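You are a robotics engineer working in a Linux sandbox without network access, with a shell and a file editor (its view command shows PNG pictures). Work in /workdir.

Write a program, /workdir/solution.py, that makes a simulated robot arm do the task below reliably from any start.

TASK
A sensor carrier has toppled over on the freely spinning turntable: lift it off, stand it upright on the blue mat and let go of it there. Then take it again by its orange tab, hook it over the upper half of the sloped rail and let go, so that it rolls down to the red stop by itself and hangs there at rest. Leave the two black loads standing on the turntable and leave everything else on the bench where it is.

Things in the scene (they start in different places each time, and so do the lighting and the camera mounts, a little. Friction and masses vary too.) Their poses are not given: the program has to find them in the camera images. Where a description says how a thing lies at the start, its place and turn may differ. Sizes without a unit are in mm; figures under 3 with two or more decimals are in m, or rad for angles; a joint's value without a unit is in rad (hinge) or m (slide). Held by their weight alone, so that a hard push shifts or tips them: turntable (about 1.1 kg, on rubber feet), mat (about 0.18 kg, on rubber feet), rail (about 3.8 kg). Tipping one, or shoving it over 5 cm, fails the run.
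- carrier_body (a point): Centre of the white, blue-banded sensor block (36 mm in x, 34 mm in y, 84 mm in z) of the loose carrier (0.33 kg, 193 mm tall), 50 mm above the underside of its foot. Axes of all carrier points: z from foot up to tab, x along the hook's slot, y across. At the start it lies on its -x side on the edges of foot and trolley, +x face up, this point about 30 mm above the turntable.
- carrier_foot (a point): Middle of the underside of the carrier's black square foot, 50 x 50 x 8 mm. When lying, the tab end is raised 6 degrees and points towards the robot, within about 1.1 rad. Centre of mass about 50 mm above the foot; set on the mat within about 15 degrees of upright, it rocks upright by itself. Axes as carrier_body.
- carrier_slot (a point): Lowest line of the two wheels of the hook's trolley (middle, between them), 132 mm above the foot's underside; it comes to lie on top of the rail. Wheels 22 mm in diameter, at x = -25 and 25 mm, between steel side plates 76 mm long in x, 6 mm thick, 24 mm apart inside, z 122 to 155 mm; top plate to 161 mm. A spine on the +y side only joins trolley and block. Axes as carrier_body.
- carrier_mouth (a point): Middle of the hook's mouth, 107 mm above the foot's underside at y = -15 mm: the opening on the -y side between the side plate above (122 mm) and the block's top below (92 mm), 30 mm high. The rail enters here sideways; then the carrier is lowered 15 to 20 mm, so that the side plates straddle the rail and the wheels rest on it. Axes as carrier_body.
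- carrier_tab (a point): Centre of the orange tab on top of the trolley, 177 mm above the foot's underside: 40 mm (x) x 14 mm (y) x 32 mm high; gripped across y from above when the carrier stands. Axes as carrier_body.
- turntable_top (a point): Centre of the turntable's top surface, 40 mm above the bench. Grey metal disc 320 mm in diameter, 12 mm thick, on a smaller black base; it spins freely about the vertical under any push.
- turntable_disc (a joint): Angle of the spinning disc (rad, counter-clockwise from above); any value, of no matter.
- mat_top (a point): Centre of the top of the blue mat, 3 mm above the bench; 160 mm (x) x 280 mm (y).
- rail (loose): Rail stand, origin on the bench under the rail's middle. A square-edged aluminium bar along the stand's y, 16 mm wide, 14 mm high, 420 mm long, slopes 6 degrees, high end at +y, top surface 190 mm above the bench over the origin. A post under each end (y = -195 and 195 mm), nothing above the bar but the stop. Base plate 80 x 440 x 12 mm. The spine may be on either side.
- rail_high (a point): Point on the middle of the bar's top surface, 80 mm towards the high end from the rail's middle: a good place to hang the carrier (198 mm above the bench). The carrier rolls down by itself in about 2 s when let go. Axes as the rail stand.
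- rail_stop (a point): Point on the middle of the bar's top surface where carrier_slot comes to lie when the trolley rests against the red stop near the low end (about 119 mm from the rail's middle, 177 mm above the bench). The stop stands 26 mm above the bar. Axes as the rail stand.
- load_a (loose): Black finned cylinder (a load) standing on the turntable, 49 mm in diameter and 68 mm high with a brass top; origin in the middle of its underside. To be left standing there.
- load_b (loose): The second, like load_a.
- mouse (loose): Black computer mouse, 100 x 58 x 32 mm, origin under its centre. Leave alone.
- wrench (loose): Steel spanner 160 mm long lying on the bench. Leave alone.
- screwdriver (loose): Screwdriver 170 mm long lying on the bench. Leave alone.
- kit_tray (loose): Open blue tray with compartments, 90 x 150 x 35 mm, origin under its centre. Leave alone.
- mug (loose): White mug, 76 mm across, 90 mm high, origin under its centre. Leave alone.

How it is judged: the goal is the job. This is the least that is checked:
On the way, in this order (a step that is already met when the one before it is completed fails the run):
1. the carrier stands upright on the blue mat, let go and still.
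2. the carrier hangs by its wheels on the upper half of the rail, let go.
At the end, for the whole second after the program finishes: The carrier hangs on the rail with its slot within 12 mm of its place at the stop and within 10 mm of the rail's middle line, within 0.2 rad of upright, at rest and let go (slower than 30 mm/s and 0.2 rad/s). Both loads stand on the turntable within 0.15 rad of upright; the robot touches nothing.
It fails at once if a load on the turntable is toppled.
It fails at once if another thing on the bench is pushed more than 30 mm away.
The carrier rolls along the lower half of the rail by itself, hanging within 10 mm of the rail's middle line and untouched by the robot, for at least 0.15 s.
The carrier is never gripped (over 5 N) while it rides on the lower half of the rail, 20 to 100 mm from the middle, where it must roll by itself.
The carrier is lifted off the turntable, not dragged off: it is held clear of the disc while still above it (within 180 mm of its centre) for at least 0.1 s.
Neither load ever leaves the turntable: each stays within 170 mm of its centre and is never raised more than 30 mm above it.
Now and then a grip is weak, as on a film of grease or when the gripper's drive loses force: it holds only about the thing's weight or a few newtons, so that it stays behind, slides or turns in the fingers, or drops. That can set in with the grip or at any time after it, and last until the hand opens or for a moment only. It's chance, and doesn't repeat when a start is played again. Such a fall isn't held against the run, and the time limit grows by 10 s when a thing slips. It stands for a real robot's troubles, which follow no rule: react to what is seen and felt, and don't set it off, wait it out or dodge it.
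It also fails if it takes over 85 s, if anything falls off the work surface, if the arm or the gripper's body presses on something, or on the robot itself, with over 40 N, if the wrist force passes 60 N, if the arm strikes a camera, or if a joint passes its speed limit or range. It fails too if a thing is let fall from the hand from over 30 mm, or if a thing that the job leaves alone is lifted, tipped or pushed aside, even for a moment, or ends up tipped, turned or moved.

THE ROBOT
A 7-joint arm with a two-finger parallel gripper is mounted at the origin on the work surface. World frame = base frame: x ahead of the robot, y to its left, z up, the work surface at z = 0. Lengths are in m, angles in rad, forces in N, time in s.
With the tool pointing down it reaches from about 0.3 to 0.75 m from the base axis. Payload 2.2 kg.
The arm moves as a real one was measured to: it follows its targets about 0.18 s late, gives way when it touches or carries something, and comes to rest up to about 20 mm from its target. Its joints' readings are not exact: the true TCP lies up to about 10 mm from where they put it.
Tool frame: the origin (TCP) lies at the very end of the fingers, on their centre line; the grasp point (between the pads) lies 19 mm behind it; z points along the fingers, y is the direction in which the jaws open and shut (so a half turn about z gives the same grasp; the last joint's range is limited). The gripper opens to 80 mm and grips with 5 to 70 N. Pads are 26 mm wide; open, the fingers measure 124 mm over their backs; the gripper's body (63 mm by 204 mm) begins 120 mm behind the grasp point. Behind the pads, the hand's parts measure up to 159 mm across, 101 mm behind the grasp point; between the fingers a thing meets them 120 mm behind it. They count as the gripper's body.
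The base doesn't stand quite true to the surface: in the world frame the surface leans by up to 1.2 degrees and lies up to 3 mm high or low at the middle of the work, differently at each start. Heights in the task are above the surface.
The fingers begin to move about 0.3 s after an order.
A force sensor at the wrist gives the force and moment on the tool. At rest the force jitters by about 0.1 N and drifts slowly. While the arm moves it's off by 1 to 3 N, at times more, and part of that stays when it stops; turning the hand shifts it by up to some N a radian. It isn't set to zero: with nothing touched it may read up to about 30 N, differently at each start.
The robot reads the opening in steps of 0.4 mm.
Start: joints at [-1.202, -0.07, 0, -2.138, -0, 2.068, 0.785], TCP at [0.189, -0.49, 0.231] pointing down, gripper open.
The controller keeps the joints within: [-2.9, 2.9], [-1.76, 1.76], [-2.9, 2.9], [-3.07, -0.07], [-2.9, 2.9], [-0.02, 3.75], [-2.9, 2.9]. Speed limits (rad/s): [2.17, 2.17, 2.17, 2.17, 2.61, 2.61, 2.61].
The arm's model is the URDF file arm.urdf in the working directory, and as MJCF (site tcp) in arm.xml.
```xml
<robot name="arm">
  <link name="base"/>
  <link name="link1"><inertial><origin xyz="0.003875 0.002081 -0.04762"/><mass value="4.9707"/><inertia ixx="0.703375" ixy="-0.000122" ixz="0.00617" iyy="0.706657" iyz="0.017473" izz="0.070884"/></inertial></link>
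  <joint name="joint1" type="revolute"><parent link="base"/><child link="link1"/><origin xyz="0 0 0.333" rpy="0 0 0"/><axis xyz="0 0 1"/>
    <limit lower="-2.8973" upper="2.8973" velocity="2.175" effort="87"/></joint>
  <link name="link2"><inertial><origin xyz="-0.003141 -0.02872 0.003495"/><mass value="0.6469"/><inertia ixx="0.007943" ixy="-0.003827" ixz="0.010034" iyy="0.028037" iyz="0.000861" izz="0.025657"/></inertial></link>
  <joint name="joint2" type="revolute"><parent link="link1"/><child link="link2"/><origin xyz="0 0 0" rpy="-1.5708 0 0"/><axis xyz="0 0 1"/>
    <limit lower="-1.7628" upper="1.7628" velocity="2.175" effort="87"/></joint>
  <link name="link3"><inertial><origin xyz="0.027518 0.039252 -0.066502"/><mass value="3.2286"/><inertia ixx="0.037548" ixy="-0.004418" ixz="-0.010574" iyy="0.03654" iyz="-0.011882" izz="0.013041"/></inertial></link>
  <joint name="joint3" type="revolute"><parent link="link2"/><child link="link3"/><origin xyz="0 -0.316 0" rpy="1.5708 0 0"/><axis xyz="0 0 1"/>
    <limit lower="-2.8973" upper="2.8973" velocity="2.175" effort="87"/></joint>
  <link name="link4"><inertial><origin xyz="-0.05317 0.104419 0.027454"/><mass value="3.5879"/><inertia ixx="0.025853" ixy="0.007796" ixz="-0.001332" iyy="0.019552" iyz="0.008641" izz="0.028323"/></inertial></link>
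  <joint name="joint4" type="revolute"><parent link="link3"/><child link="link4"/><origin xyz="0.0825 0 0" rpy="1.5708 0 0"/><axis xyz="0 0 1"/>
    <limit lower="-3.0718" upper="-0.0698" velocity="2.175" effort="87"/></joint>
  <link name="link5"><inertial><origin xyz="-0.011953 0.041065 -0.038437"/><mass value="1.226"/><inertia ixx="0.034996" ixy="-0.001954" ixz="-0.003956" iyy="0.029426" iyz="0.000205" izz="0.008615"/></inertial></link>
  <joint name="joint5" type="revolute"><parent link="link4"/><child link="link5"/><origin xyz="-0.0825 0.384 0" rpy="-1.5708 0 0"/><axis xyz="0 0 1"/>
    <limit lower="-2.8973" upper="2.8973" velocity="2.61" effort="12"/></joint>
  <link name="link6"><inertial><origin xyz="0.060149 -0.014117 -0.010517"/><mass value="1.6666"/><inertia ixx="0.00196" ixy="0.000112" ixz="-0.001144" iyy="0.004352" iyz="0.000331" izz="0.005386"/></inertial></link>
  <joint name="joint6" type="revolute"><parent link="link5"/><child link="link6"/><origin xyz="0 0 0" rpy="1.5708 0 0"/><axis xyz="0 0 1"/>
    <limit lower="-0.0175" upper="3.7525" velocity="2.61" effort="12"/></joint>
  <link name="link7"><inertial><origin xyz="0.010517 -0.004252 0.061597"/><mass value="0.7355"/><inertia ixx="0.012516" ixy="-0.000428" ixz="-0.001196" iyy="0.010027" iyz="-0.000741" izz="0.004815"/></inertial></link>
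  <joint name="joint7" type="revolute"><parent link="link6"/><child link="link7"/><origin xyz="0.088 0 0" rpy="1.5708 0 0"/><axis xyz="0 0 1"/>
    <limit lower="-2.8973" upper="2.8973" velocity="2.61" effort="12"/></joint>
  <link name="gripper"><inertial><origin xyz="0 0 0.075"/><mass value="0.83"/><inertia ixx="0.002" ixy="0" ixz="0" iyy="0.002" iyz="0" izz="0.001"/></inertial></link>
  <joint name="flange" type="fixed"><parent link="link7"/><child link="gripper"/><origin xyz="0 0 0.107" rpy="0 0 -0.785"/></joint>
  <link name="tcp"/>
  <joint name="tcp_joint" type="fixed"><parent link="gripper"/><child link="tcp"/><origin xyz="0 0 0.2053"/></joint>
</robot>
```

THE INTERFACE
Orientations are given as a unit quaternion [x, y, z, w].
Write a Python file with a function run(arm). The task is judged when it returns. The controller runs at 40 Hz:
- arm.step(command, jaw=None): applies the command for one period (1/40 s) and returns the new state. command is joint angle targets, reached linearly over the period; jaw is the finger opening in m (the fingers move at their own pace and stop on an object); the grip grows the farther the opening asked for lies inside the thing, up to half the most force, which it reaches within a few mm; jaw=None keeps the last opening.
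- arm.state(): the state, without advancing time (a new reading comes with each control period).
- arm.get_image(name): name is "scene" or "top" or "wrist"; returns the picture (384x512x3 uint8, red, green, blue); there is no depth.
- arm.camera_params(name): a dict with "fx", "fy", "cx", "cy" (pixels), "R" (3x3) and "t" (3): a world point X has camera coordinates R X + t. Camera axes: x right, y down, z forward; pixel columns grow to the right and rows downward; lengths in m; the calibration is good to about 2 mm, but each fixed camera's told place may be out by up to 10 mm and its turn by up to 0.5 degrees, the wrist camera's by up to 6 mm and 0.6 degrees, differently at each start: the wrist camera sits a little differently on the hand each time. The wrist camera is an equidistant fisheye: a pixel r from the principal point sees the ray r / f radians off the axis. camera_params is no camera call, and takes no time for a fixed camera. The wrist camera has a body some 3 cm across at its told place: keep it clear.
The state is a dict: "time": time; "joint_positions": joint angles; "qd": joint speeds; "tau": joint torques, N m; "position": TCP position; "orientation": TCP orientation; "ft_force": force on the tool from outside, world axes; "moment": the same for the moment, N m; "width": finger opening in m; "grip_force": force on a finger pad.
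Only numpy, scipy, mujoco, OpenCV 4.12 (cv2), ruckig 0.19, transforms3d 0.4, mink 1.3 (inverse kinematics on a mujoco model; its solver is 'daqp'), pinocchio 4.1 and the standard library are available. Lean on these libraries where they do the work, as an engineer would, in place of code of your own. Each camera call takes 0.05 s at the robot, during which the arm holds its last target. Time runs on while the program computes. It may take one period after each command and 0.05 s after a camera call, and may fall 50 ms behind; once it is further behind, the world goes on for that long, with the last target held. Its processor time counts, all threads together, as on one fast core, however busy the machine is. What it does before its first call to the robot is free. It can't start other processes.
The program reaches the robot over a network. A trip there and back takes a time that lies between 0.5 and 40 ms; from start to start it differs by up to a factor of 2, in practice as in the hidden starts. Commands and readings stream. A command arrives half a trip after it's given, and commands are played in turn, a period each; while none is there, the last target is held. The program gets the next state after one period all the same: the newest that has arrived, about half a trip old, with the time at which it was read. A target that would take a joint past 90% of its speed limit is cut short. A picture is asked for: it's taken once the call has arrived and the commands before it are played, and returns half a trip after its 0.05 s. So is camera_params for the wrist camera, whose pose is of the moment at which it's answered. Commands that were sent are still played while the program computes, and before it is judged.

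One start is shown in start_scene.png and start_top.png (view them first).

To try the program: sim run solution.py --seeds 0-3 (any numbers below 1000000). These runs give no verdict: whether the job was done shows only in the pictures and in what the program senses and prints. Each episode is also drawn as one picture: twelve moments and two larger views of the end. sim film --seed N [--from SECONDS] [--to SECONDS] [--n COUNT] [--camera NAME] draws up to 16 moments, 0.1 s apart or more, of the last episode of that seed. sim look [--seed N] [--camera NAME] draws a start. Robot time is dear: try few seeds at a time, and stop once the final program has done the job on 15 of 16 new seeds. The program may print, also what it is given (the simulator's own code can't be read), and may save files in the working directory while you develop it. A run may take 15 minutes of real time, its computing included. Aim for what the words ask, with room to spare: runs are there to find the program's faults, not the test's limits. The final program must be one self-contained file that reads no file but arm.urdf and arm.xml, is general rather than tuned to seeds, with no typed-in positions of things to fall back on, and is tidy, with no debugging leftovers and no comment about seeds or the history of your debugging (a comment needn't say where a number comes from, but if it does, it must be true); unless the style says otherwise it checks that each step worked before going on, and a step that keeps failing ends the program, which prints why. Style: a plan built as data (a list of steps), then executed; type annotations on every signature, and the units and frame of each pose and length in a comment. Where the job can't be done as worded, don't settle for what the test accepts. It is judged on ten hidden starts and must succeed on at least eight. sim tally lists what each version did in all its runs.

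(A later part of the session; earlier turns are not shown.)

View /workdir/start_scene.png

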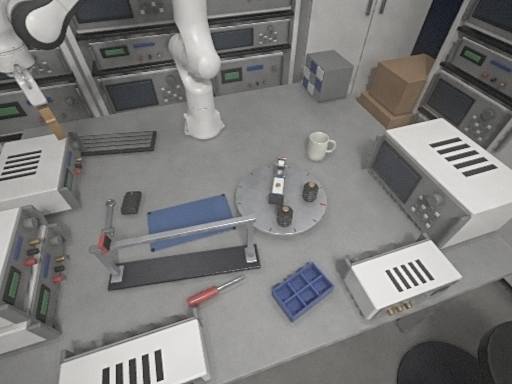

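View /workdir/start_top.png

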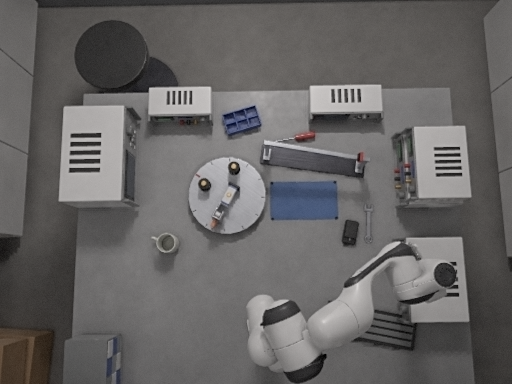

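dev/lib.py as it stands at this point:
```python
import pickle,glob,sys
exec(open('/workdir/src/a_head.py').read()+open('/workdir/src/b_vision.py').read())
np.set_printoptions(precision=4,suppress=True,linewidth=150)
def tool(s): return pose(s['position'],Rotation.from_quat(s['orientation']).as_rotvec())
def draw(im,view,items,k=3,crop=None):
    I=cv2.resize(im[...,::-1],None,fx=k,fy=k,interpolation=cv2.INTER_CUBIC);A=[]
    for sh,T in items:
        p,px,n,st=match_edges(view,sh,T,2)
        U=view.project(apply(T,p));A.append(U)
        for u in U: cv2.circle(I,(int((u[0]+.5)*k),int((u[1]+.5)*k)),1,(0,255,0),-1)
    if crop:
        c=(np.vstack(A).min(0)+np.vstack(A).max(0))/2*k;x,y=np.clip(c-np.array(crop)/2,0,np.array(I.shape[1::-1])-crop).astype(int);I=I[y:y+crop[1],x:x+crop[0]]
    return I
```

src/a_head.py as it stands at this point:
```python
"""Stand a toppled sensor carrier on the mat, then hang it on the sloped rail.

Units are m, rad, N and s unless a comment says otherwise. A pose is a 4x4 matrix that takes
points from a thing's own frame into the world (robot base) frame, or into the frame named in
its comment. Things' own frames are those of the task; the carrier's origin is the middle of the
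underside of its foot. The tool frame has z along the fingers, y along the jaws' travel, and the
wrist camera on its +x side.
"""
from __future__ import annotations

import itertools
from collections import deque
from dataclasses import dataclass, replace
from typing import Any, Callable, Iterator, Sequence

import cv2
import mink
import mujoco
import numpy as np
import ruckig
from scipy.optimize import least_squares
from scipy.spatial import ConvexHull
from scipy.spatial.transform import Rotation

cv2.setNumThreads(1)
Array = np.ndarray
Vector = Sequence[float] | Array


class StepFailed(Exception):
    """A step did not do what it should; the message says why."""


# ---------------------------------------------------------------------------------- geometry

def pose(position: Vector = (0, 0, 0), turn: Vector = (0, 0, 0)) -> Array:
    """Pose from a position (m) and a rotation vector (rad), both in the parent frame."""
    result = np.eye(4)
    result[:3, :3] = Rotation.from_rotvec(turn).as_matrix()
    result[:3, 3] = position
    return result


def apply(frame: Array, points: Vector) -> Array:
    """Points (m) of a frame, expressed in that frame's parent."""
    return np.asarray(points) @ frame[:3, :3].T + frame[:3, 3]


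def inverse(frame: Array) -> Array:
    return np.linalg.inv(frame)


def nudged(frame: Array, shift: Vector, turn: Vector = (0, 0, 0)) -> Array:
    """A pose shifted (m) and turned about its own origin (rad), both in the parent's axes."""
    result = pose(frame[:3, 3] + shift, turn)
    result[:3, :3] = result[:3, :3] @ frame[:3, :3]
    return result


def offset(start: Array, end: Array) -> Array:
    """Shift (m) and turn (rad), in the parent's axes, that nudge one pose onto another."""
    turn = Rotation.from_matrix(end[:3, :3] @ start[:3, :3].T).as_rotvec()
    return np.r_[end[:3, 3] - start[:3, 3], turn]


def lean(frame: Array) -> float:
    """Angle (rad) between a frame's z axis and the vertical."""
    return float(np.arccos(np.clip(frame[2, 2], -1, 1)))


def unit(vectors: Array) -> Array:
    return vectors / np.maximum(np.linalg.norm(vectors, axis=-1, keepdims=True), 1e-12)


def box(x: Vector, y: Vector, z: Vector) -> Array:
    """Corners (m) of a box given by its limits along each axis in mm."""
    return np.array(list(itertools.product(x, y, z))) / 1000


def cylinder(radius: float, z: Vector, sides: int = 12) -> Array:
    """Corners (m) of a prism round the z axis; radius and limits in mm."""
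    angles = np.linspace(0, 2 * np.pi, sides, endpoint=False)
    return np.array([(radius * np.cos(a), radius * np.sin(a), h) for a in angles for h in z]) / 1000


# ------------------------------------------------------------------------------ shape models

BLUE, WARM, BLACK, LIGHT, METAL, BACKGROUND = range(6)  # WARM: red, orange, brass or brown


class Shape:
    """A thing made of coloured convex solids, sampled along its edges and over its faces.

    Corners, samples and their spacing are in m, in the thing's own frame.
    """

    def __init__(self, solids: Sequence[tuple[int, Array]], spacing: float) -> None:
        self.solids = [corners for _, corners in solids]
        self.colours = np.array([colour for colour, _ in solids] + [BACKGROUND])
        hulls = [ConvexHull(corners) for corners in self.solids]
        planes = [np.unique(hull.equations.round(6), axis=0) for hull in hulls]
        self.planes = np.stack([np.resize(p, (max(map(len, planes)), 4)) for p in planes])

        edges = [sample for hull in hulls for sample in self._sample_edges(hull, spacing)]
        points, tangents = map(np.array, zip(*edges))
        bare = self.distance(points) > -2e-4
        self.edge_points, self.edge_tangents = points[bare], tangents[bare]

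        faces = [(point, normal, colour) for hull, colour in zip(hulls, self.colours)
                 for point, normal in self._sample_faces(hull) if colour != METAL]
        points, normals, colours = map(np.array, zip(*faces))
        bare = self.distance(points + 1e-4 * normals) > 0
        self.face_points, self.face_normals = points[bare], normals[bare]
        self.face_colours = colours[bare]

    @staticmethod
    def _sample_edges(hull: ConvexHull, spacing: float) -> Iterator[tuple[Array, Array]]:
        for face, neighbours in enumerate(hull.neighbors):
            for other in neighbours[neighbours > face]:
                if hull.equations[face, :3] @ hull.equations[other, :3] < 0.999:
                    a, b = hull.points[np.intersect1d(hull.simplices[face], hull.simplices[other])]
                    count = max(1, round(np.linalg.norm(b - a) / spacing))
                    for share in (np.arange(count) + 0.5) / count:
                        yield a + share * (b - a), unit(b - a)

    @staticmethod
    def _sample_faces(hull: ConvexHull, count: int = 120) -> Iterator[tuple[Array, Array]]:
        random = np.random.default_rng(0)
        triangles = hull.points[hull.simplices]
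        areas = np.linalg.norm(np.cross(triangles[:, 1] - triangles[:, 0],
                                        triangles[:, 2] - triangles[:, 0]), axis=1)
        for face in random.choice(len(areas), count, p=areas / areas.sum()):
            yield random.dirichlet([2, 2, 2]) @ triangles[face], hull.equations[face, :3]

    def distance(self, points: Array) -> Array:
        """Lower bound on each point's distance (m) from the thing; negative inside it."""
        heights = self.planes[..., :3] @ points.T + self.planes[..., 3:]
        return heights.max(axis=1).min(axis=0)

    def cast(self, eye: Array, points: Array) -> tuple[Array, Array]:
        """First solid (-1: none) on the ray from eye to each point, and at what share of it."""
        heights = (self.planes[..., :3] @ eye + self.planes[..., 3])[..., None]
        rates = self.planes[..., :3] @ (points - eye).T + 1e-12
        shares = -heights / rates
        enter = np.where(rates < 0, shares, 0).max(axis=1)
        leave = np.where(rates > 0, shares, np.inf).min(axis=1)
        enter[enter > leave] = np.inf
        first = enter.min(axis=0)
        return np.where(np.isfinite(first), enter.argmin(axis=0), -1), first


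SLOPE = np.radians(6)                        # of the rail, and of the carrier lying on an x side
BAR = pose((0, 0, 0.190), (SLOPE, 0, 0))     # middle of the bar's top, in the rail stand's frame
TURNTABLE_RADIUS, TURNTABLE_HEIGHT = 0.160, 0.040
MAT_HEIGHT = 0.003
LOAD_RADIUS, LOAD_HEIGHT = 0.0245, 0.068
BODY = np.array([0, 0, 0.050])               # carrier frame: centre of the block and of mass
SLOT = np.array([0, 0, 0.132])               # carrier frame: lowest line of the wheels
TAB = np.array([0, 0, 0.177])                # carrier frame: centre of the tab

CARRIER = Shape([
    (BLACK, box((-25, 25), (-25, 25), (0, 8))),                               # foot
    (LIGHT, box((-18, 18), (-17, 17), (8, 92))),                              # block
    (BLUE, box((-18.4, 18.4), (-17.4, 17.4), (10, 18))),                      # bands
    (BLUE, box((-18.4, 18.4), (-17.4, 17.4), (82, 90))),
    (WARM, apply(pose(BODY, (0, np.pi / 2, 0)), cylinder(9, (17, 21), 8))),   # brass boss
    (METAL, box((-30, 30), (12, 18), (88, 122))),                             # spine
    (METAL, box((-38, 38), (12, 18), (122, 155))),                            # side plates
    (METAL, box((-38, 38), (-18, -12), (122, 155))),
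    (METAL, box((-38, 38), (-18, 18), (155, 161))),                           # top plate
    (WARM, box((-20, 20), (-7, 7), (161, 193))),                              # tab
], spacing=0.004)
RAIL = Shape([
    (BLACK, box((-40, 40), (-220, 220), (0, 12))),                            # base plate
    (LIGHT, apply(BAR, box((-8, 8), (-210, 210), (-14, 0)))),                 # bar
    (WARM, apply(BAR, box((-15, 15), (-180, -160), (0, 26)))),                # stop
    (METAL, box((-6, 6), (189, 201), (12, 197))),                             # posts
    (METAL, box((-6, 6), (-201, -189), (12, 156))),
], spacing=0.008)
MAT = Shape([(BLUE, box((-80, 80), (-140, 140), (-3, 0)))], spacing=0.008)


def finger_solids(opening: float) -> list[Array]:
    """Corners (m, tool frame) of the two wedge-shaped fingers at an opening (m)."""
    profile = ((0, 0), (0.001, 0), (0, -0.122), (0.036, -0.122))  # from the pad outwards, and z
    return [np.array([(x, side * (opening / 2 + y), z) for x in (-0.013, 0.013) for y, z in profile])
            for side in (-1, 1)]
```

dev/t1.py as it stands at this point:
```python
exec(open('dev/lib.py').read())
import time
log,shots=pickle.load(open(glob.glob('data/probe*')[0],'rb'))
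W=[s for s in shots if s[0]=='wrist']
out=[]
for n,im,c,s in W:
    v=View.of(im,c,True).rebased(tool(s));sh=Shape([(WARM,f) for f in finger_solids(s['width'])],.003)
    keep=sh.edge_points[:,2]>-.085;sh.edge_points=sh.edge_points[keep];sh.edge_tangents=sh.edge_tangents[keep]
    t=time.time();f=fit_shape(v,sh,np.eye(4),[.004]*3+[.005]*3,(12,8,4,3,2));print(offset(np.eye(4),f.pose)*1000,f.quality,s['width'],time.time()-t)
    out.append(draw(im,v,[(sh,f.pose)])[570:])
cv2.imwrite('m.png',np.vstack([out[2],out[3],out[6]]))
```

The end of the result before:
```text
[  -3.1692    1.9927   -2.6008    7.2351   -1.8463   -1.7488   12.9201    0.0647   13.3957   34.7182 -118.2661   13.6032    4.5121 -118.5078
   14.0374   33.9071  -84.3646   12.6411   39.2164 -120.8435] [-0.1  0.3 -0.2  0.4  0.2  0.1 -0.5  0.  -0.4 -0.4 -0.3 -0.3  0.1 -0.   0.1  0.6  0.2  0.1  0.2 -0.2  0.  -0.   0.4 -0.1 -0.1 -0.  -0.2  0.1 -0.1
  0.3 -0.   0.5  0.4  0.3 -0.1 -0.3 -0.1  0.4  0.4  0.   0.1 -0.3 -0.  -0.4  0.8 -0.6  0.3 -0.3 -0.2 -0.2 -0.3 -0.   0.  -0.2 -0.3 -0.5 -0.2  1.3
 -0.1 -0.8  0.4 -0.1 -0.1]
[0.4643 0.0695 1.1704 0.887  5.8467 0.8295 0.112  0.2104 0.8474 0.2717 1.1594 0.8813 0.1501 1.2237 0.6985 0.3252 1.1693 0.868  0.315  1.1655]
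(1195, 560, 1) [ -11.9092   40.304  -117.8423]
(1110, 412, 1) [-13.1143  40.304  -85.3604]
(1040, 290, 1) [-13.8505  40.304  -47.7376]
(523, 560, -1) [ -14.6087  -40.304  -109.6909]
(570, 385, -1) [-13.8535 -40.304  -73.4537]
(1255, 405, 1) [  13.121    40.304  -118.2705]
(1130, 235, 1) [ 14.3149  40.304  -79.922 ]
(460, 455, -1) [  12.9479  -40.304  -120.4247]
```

```bash
cd /workdir; cat >> dev/t2.py <<'E'
for i in (2,3,6):
  v=V[i].rebased(T);w=W[i][3]['width']
  for sg in (-1,1):
    o=[]
    for z in np.r_[.002,np.arange(.01,.121,.01)]:
        ys=np.arange(-.002,.05,.0001)+0;P=np.c_[np.full(len(ys),.013),sg*(w/2+ys),np.full(len(ys),-z)]
        c=sample(v.channels,v.project(P)[None])[0];g=c[:-12,1]-c[12:,1];k=np.abs(ys[6:-6]-z*.35-.001)<.004;o.append(ys[6:-6][np.argmax(g*k)]*1000)
    print(np.round(o,1))
out=[]
for i in (2,6,5):
    v=View.of(W[i][1],W[i][2],True);out.append(np.hstack([W[i][1][...,::-1]]+[cv2.cvtColor((v.likeness[...,k]*255).astype(np.uint8),cv2.COLOR_GRAY2BGR) for k in range(3)]))
cv2.imwrite('m.png',np.vstack(out))
E
python dev/t2.py | tail -6
```

View /workdir/m.png

```text
[ 5.6  4.3  9.9  9.5 18.9 14.5 25.9 29.4 30.3 36.4 36.3 37.8 39.4]
[ 2.   0.5 11.2 15.3 18.9 22.2 25.7 29.1 27.  36.4 36.8 37.4 39.8]
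[ 4.5  5.3 11.7 15.4 18.6 14.5 25.5 29.4 31.  36.4 36.3 38.  39.6]
[ 3.1  6.9 11.9 15.4 18.9 22.4 25.9 29.4 31.6 36.3 37.5 38.9 39.6]
[ 4.2  5.2 11.9 10.2 18.9 14.5 25.9 21.5 27.3 36.4 36.7 38.8 39.5]
[ 3.5  6.7 10.6 15.4 18.9 22.4 25.9 28.4 32.8 36.3 37.5 37.7 39.7]
```

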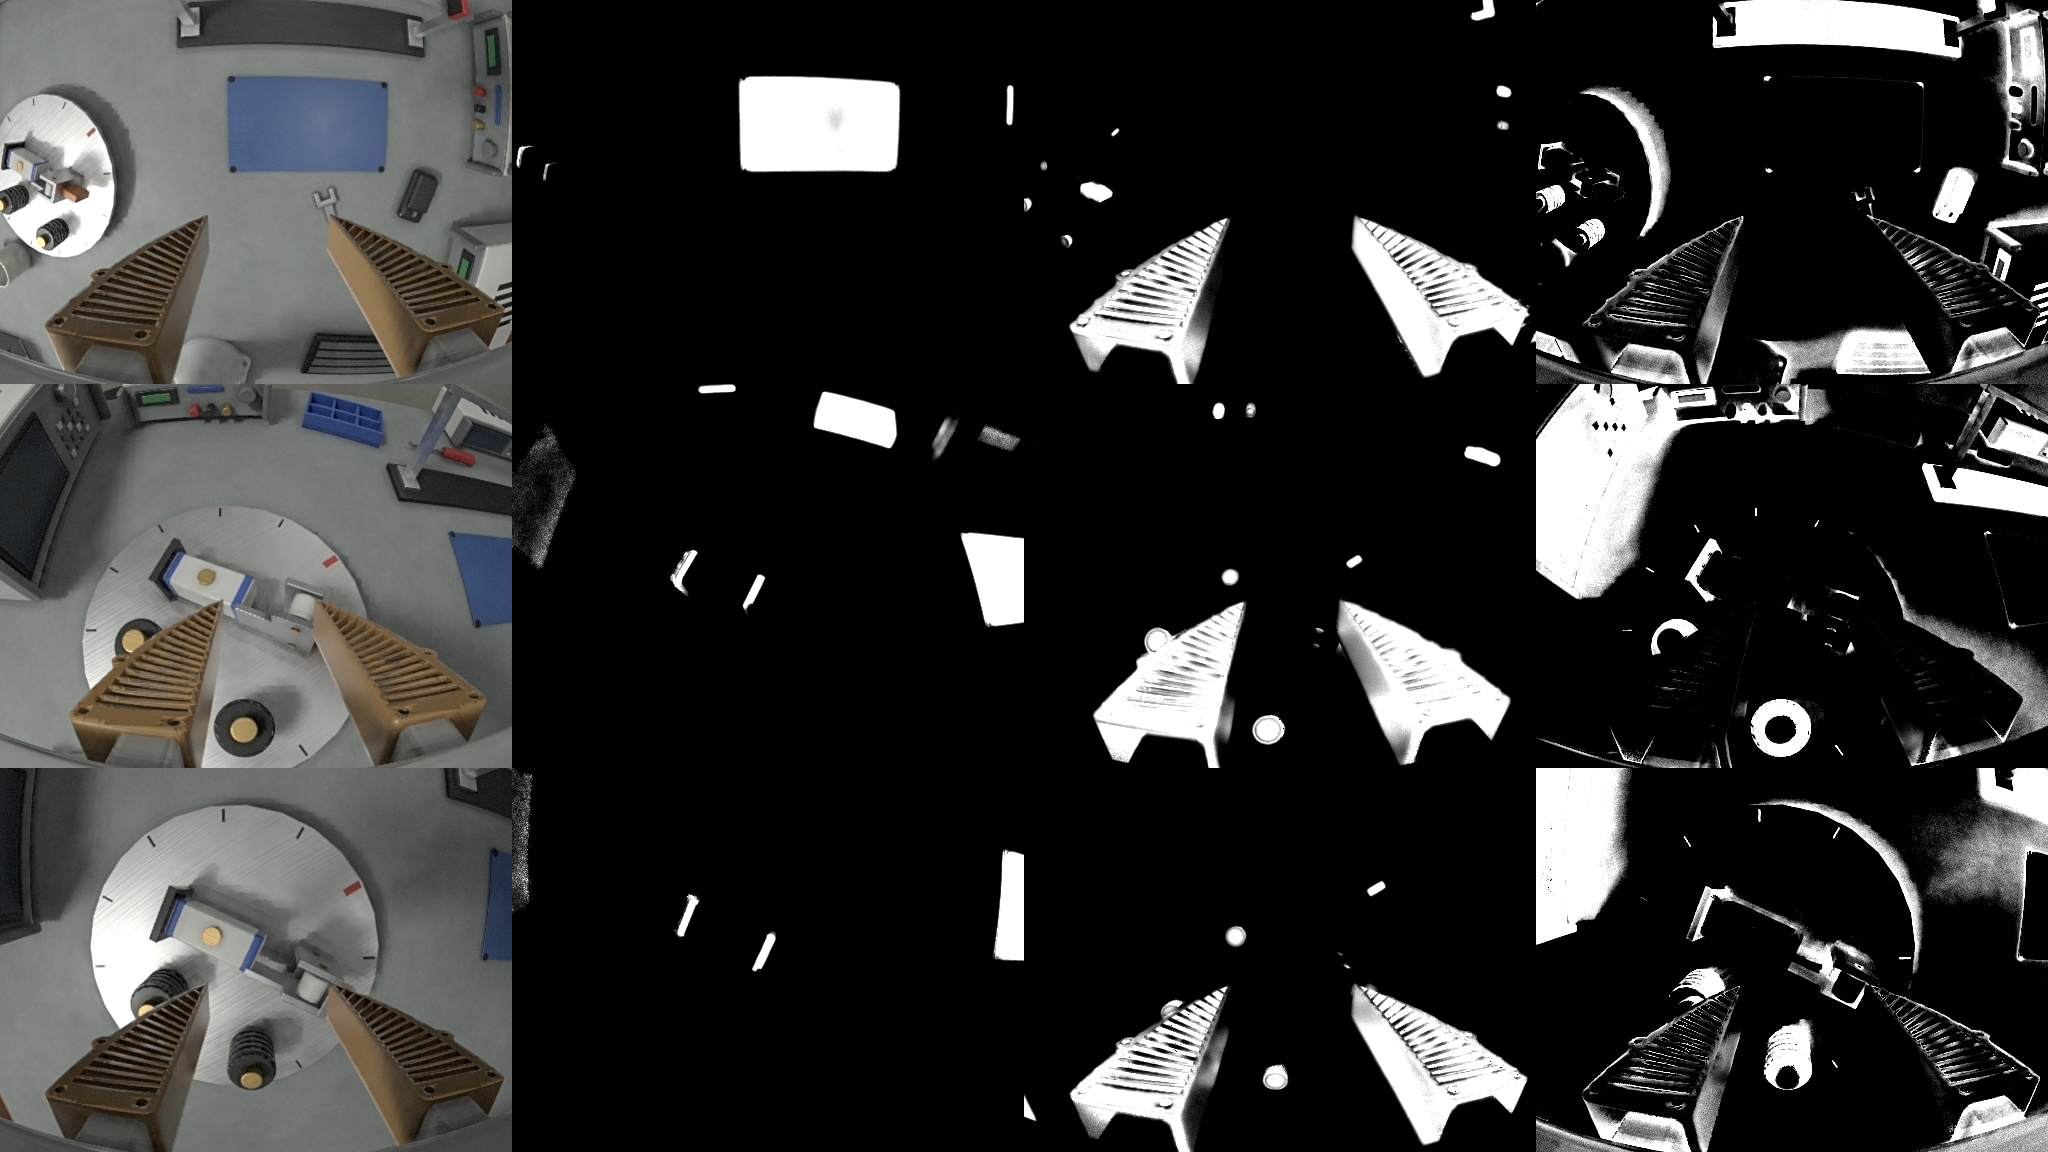

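```bash
cd /workdir; python - <<'E'
s=open('src/a_head.py').read()
i=s.index('def finger_solids')
s=s[:i]+'''def finger_solids(opening: float) -> list[Array]:
    """Corners (m, tool frame) of the two wedge-shaped fingers at an opening (m)."""
    profile = ((0, 0), (1.5, 0), (9.5, 15), (15.4, 30), (29.2, 70), (36.6, 100), (39.6, 121),
               (0, 121))  # mm: outwards from the pad, and back from the tip
    return [np.array([(x, side * (500 * opening + out), -back) for x in (-13, 13)
                      for out, back in profile]) / 1000 for side in (-1, 1)]


'''
open('src/a_head.py','w').write(s)
E
cat > src/c_find.py <<'E'
def calibrate_mount(view: View, opening: float) -> Array:
    """Correction (tool frame) to the wrist camera's told pose, from how it sees the fingers.

    The view is in the tool frame. The fingers' brown backs are fitted first; the far edges of
    their glossy pads, which show in brightness only, then sharpen the result.
    """
    brown = cv2.morphologyEx(view.likeness[..., WARM], cv2.MORPH_CLOSE, np.ones((7, 7), np.uint8))
    channels = view.channels.copy()
    channels[..., 1] = 0.2 * brown
    view = replace(view, channels=channels, usable=np.ones_like(view.usable))
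    pads = [box((-13.05, 0), (side * 500 * opening, side * (500 * opening - 0.05)), (-121, 0.05))
            for side in (-1, 1)]
    fingers = Shape([(WARM, corners) for corners in finger_solids(opening)]
                    + [(METAL, corners) for corners in pads], spacing=0.003)
    points, tangents = fingers.edge_points, fingers.edge_tangents
    outwards = np.abs(points[:, 1]) - opening / 2
    backs = (outwards > 0.001) & ((points[:, 2] > -0.12) | (outwards > 0.039))
    far_edges = (outwards < -1e-5) & (points[:, 0] < -0.013) & (points[:, 2] > -0.1)
    seen = np.eye(4)
    for used, reaches in ((backs, (20, 12, 6)), (backs | far_edges, (4, 3, 2, 2))):
        fingers.edge_points, fingers.edge_tangents = points[used], tangents[used]
        seen = fit_shape(view, fingers, seen, [0.004] * 3 + [0.002] * 3, reaches).pose
    return inverse(seen)


E
sed -i "s#open('/workdir/src/b_vision.py').read())#open('/workdir/src/b_vision.py').read()+open('/workdir/src/c_find.py').read())#" dev/lib.py
cat > dev/t1.py <<'E'
exec(open('dev/lib.py').read())
import time
log,shots=pickle.load(open(glob.glob('data/probe*')[0],'rb'))
W=[s for s in shots if s[0]=='wrist']
out=[]
for n,im,c,s in W:
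    v=View.of(im,c,True).rebased(tool(s));sh=Shape([(WARM,f) for f in finger_solids(s['width'])],.003)
    t=time.time();T=inverse(calibrate_mount(v,s['width']));print(offset(np.eye(4),T)*1000,s['width'],time.time()-t)
    out.append(draw(im,v,[(sh,T)])[570:])
cv2.imwrite('m.png',np.vstack([out[2],out[3],out[6]]))
E
python dev/t1.py
```

View /workdir/m.png

```text
[-3.6481  2.1855 -2.323   4.1908 -3.1297 -3.2001] 0.080608 0.03303217887878418
[-3.4653  2.2398 -2.4568  3.6955 -3.1293 -2.0853] 0.080608 0.032674551010131836
[-3.4304  2.4374 -2.2903  3.2056 -2.6264 -2.6161] 0.080608 0.03376960754394531
[-3.5766  2.4586 -1.6824  1.8278 -2.8681  0.1145] 0.040128 0.034198760986328125
[-4.0303  3.2777 -1.429  -2.9244 -5.1393 -0.2656] 0.000352 0.030881881713867188
[-3.2816  2.3315 -2.3573  1.5741 -3.0448 -3.3556] 0.079904 0.03172636032104492
[-2.7023  2.5688 -2.3365  1.8618 -0.4698 -1.248 ] 0.05984 0.030775785446166992
[-3.049   2.6222 -1.8678  1.0339 -1.9595  1.0921] 0.020064 0.031955718994140625
```

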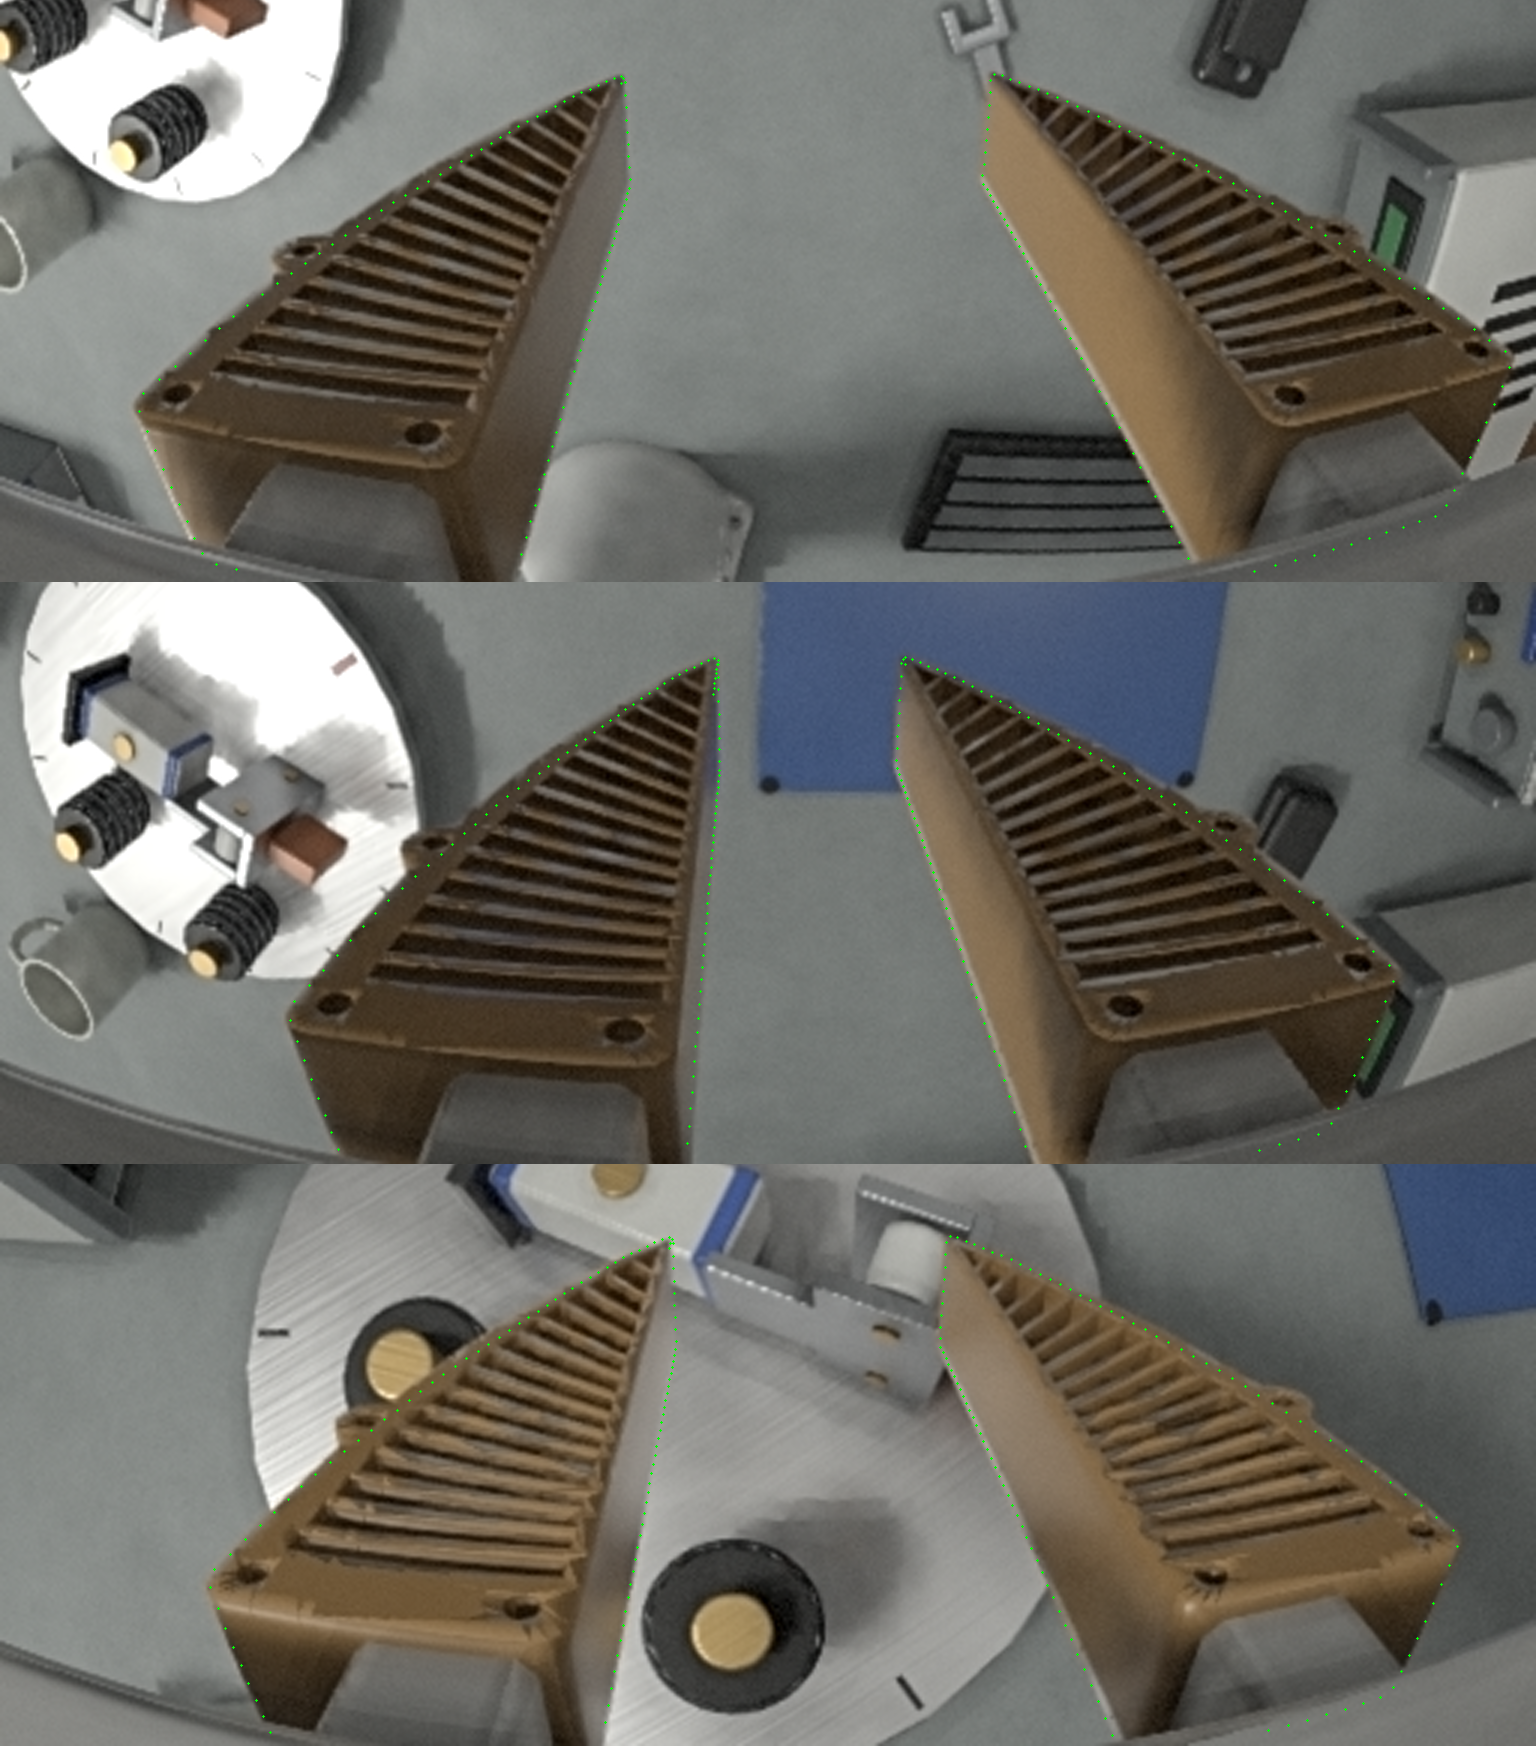

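```bash
cd /workdir; sed -i 's/count: int = 120/count: int = 60/' src/b_vision.py src/a_head.py; cat >> src/c_find.py <<'E'
def hand_mask(view: View, opening: float) -> Array:
    """Pixels of a wrist view (tool frame) that the fingers and the hand's body leave free."""
    hidden = np.zeros(view.usable.shape, np.uint8)
    hidden[int(0.92 * len(hidden)):] = 1
    for corners in finger_solids(opening):
        points = np.array([(a + b) / 2 for a, b in itertools.product(corners, corners)])
        cv2.fillConvexPoly(hidden, cv2.convexHull(np.rint(view.project(points)).astype(np.int32)), 1)
    return cv2.dilate(hidden, np.ones((7, 7), np.uint8)) == 0


ON_BENCH = [0.010, 0.010, 0.006, 0.010, 0.010, 0.05]  # spread (m, rad) of a guess for a stand


def within_reach(point: Array) -> bool:
    """Whether a point (m, world) is on the part of the bench that the arm can work over."""
    return bool(point[0] > 0 and 0.2 < np.hypot(point[0], point[1]) < 0.9)


def headings(count: int) -> list[Array]:
    """Poses evenly turned about the vertical."""
    return [pose(turn=(0, 0, a)) for a in np.linspace(0, 2 * np.pi, count, endpoint=False)]


def pinned(frame: Array, point: Vector, place: Array) -> Array:
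    """The pose shifted so that one of its points (m, own frame) lies at a place (m, parent)."""
    return nudged(frame, place - apply(frame, point))


def find_mat(view: View) -> Fit:
    """The mat: the blue patch that best fits its outline."""
    guesses = []
    for pixels in view.blobs(BLUE, 300):
        flat = view.backproject(pixels, MAT_HEIGHT)[:, :2].astype(np.float32)
        centre, sides, angle = cv2.minAreaRect(flat)
        if within_reach(np.array(centre)) and 0.2 < max(sides) < 0.4:
            yaw = np.radians(angle) + (np.pi / 2 if sides[0] > sides[1] else 0)
            guesses.append(pose((*centre, MAT_HEIGHT), (0, 0, yaw)))
    return best_fit(view, MAT, guesses, ON_BENCH)


def find_rail(view: View) -> Fit:
    """The rail stand, swung round every red patch that might be its stop."""
    stop, turns = RAIL.solids[2].mean(axis=0), headings(180)
    places = [view.backproject(pixels.mean(axis=0), stop[2]) for pixels in view.blobs(WARM, 8)]
    guesses = [pinned(turn, stop, place) for place in places if within_reach(place) for turn in turns]
    return best_fit(view, RAIL, guesses, ON_BENCH, tries=5)


def find_turntable(view: View) -> Array:
    """Centre (m, world) of the turntable's top: the strongest circle of its size, seen flat."""
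    cell, span = 0.004, 1.0  # m
    xs, ys = np.meshgrid(np.arange(0, span, cell), np.arange(-span, span, cell), indexing="ij")
    grid = np.dstack([xs, ys, np.full_like(xs, TURNTABLE_HEIGHT)])
    flat = sample(view.channels[..., 2], view.project(grid))
    slopes = np.dstack(np.gradient(cv2.GaussianBlur(flat, (0, 0), 1)))
    slopes /= np.linalg.norm(slopes, axis=2, keepdims=True) + 0.02
    half = round(TURNTABLE_RADIUS / cell) + 2
    spokes = np.dstack(np.mgrid[-half:half + 1, -half:half + 1]).astype(float)
    rim = np.abs(np.linalg.norm(spokes, axis=2) - TURNTABLE_RADIUS / cell) < 1
    inwards = -unit(spokes) * rim[..., None] / rim.sum()
    votes = sum(cv2.filter2D(slopes[..., i], -1, inwards[..., i]) for i in (0, 1))
    if votes.max() < 0.2:
        raise StepFailed("the turntable is not to be seen")
    return grid[np.unravel_index(np.argmax(votes), votes.shape)]


def find_loads(view: View, turntable: Array) -> list[Array]:
    """Middles (m, world) of the loads' undersides: brass tops on the disc, ringed with black."""
    angles = np.linspace(0, 2 * np.pi, 24, endpoint=False)
    ring = np.c_[0.019 * np.cos(angles), 0.019 * np.sin(angles), np.full(24, -0.010)]
    found = []
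    for pixels in view.blobs(WARM, 20):
        top = view.backproject(pixels.mean(axis=0), turntable[2] + LOAD_HEIGHT)
        around = view.project(top + ring)[None]
        dark = (sample(view.channels, around)[0, :, 2] < 0.9)[view.sees(around)[0]]
        if np.linalg.norm((top - turntable)[:2]) < TURNTABLE_RADIUS and len(dark) > 6:
            found.append((dark.mean(), top - (0, 0, LOAD_HEIGHT)))
    return [place for share, place in sorted(found, key=lambda f: -f[0])[:2] if share > 0.6]


def resting_poses() -> list[Array]:
    """The carrier's stable poses on the plane z = 0: upright, and on each of its four sides."""
    sag = np.radians(2.6)  # on a y side the tab end is the lower one
    turns = [(0, 0, 0)] + [turn for sign in (-1, 1) for turn in
                           ((0, sign * (np.pi / 2 - SLOPE), 0), (sign * (np.pi / 2 + sag), 0, 0))]
    poses = [pose(turn=turn) for turn in turns]
    return [nudged(p, (0, 0, -apply(p, np.vstack(CARRIER.solids))[:, 2].min())) for p in poses]


def find_carrier(view: View, turntable: Array) -> Fit:
    """The loose carrier, in any resting pose round any patch that might be its tab."""
    guesses, turns, rests = [], headings(72), resting_poses()
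    for pixels, rest in itertools.product(view.blobs(WARM, 25), rests):
        for floor in (0.0, turntable[2]):
            tab = view.backproject(pixels.mean(axis=0), floor + apply(rest, TAB)[2])
            if within_reach(tab):
                poses = np.array([turn @ rest for turn in turns])
                poses[:, :3, 3] += tab - poses[:, :3, :3] @ TAB - poses[:, :3, 3]
                away = np.linalg.norm((poses @ (*BODY, 1))[:, :2] - turntable[:2], axis=1)
                guesses.extend(poses[(away < TURNTABLE_RADIUS) == (floor > 0)])
    rough = best_fit(view, CARRIER, guesses, [0.01] * 3 + [0.05, 0.05, 0.1], tries=8)
    return fit_shape(view, CARRIER, rough.pose, [0.01] * 3 + [0.05] * 3, (4, 3, 2))


E
cat > dev/t3.py <<'E'
exec(open('dev/lib.py').read())
import time
log,shots=pickle.load(open(glob.glob('data/probe*')[0],'rb'))
W=[s for s in shots if s[0]=='wrist']
def show(n,f,t): print(n,f.pose[:3,3]*1000,Rotation.from_matrix(f.pose[:3,:3]).as_euler('ZYX',degrees=True),round(f.quality,2),round(time.time()-t,3))
n,im,c,s=shots[0];v=View.of(im,c,False)
t=time.time();tt=find_turntable(v);print(tt,time.time()-t)
t=time.time();m=find_mat(v);show('mat',m,t)
t=time.time();r=find_rail(v);show('rail',r,t)
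out=[draw(im,v,[(MAT,m.pose),(RAIL,r.pose)],4,(800,600))]
n,im,c,s=W[2];M=calibrate_mount(View.of(im,c,True).rebased(tool(s)),s['width'])
for i,(n,im,c,s) in enumerate(W):
    if i<2: continue
    v=View.of(im,c,True).rebased(tool(s));v=replace(v,camera=M@v.camera);v=replace(v,usable=hand_mask(v,s['width'])).rebased(inverse(tool(s)))
    t=time.time();f=find_carrier(v,tt);show('car',f,t);print('   body',apply(f.pose,BODY)*1000,f.pose[2,:3],find_loads(v,tt))
    if i in(5,6): f=fit_shape(v,CARRIER,last,[.01]*3+[.05]*3);show('car2',f,t);print('   body',apply(f.pose,BODY)*1000,f.pose[2,:3])
    last=f.pose
    if i>3: out.append(draw(im,v,[(CARRIER,f.pose)],4,(800,600)))
    if i<4:
        t=time.time();show('mat',find_mat(v),t);t=time.time();g=find_rail(v);show('rail',g,t)
        if i==3: out.append(cv2.resize(draw(im,v,[(RAIL,g.pose)],3),(800,600),interpolation=cv2.INTER_AREA));cv2.imwrite('m2.png',draw(im,v,[(RAIL,g.pose)],3))
cv2.imwrite('m.png',np.vstack([np.hstack(out[i:i+2]) for i in (0,2,4)]))
E
python dev/t3.py
```

View /workdir/m.png

```text
[0.444 0.296 0.04 ] 0.023926258087158203
mat [ 518.9169 -199.7683   -3.7297] [179.74    -0.2352  -0.0621] 0.9 0.013
rail [ 694.98   -199.4372   -1.2509] [-1.2431  0.068  -0.2437] 0.62 0.109
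car [494.6873 350.6638  44.942 ] [-78.2111  87.8885  38.4379] 0.37 0.229
   body [472.2557 306.0013  46.3849] [-0.9993  0.0229  0.0289] [array([0.4148, 0.3283, 0.04  ])]
mat [ 512.458  -217.0409    3.4369] [179.4742  -0.006    0.2389] 0.91 0.011
rail [281.2388  76.4023   1.66  ] [99.2877  0.4613 -0.067 ] 0.09 0.134
car [598.9051 217.7694  54.4438] [-146.8642   81.1012   18.5963] 0.17 0.271
   body [550.984  205.5288  61.7744] [-0.988   0.0493  0.1466] [array([0.3533, 0.2467, 0.04  ]), array([0.4215, 0.3297, 0.04  ])]
mat [ 514.0058 -216.4155    4.5612] [179.396    0.14     0.3501] 0.87 0.013
rail [330.4275 173.6826  -1.8234] [70.4419  0.2588  0.1175] 0.11 0.148
car [ 18.2903 666.6344  38.6312] [155.5244   0.2641 101.5696] 0.14 0.25
   body [ 38.6268 711.1975  28.6034] [-0.0046  0.9797 -0.2006] [array([0.4154, 0.3501, 0.04  ])]
car [122.6205 355.166   18.2673] [-126.7215    1.1448  -98.6287] 0.08 0.217
   body [162.334  325.7282  10.7673] [-0.02   -0.9885 -0.15  ] [array([0.3476, 0.2619, 0.04  ])]
car2 [  0.0948 657.638   47.5167] [158.1049   0.4014 100.5388] 0.1 0.233
   body [ 18.4851 703.2249  38.3718] [-0.007   0.9831 -0.1829]
car [ 906.7009 -303.1979   26.4309] [ 37.8021  10.8754 -94.7049] 0.13 0.247
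   body [ 875.546  -264.2986   22.4034] [-0.1887 -0.9787 -0.0806] [array([0.4058, 0.3653, 0.04  ]), array([0.343 , 0.2688, 0.04  ])]
car2 [  0.0948 657.638   47.5167] [158.1049   0.4014 100.5388] 0.0 0.252
   body [ 18.4851 703.2249  38.3718] [-0.007   0.9831 -0.1829]
Traceback (most recent call last):
  File "/workdir/dev/t3.py", line 18, in <module>
    if i>3: out.append(draw(im,v,[(CARRIER,f.pose)],4,(800,600)))
                       ~~~~^^^^^^^^^^^^^^^^^^^^^^^^^^^^^^^^^^^^^
  File "<string>", line 12, in draw
ValueError: zero-size array to reduction operation minimum which has no identity
```

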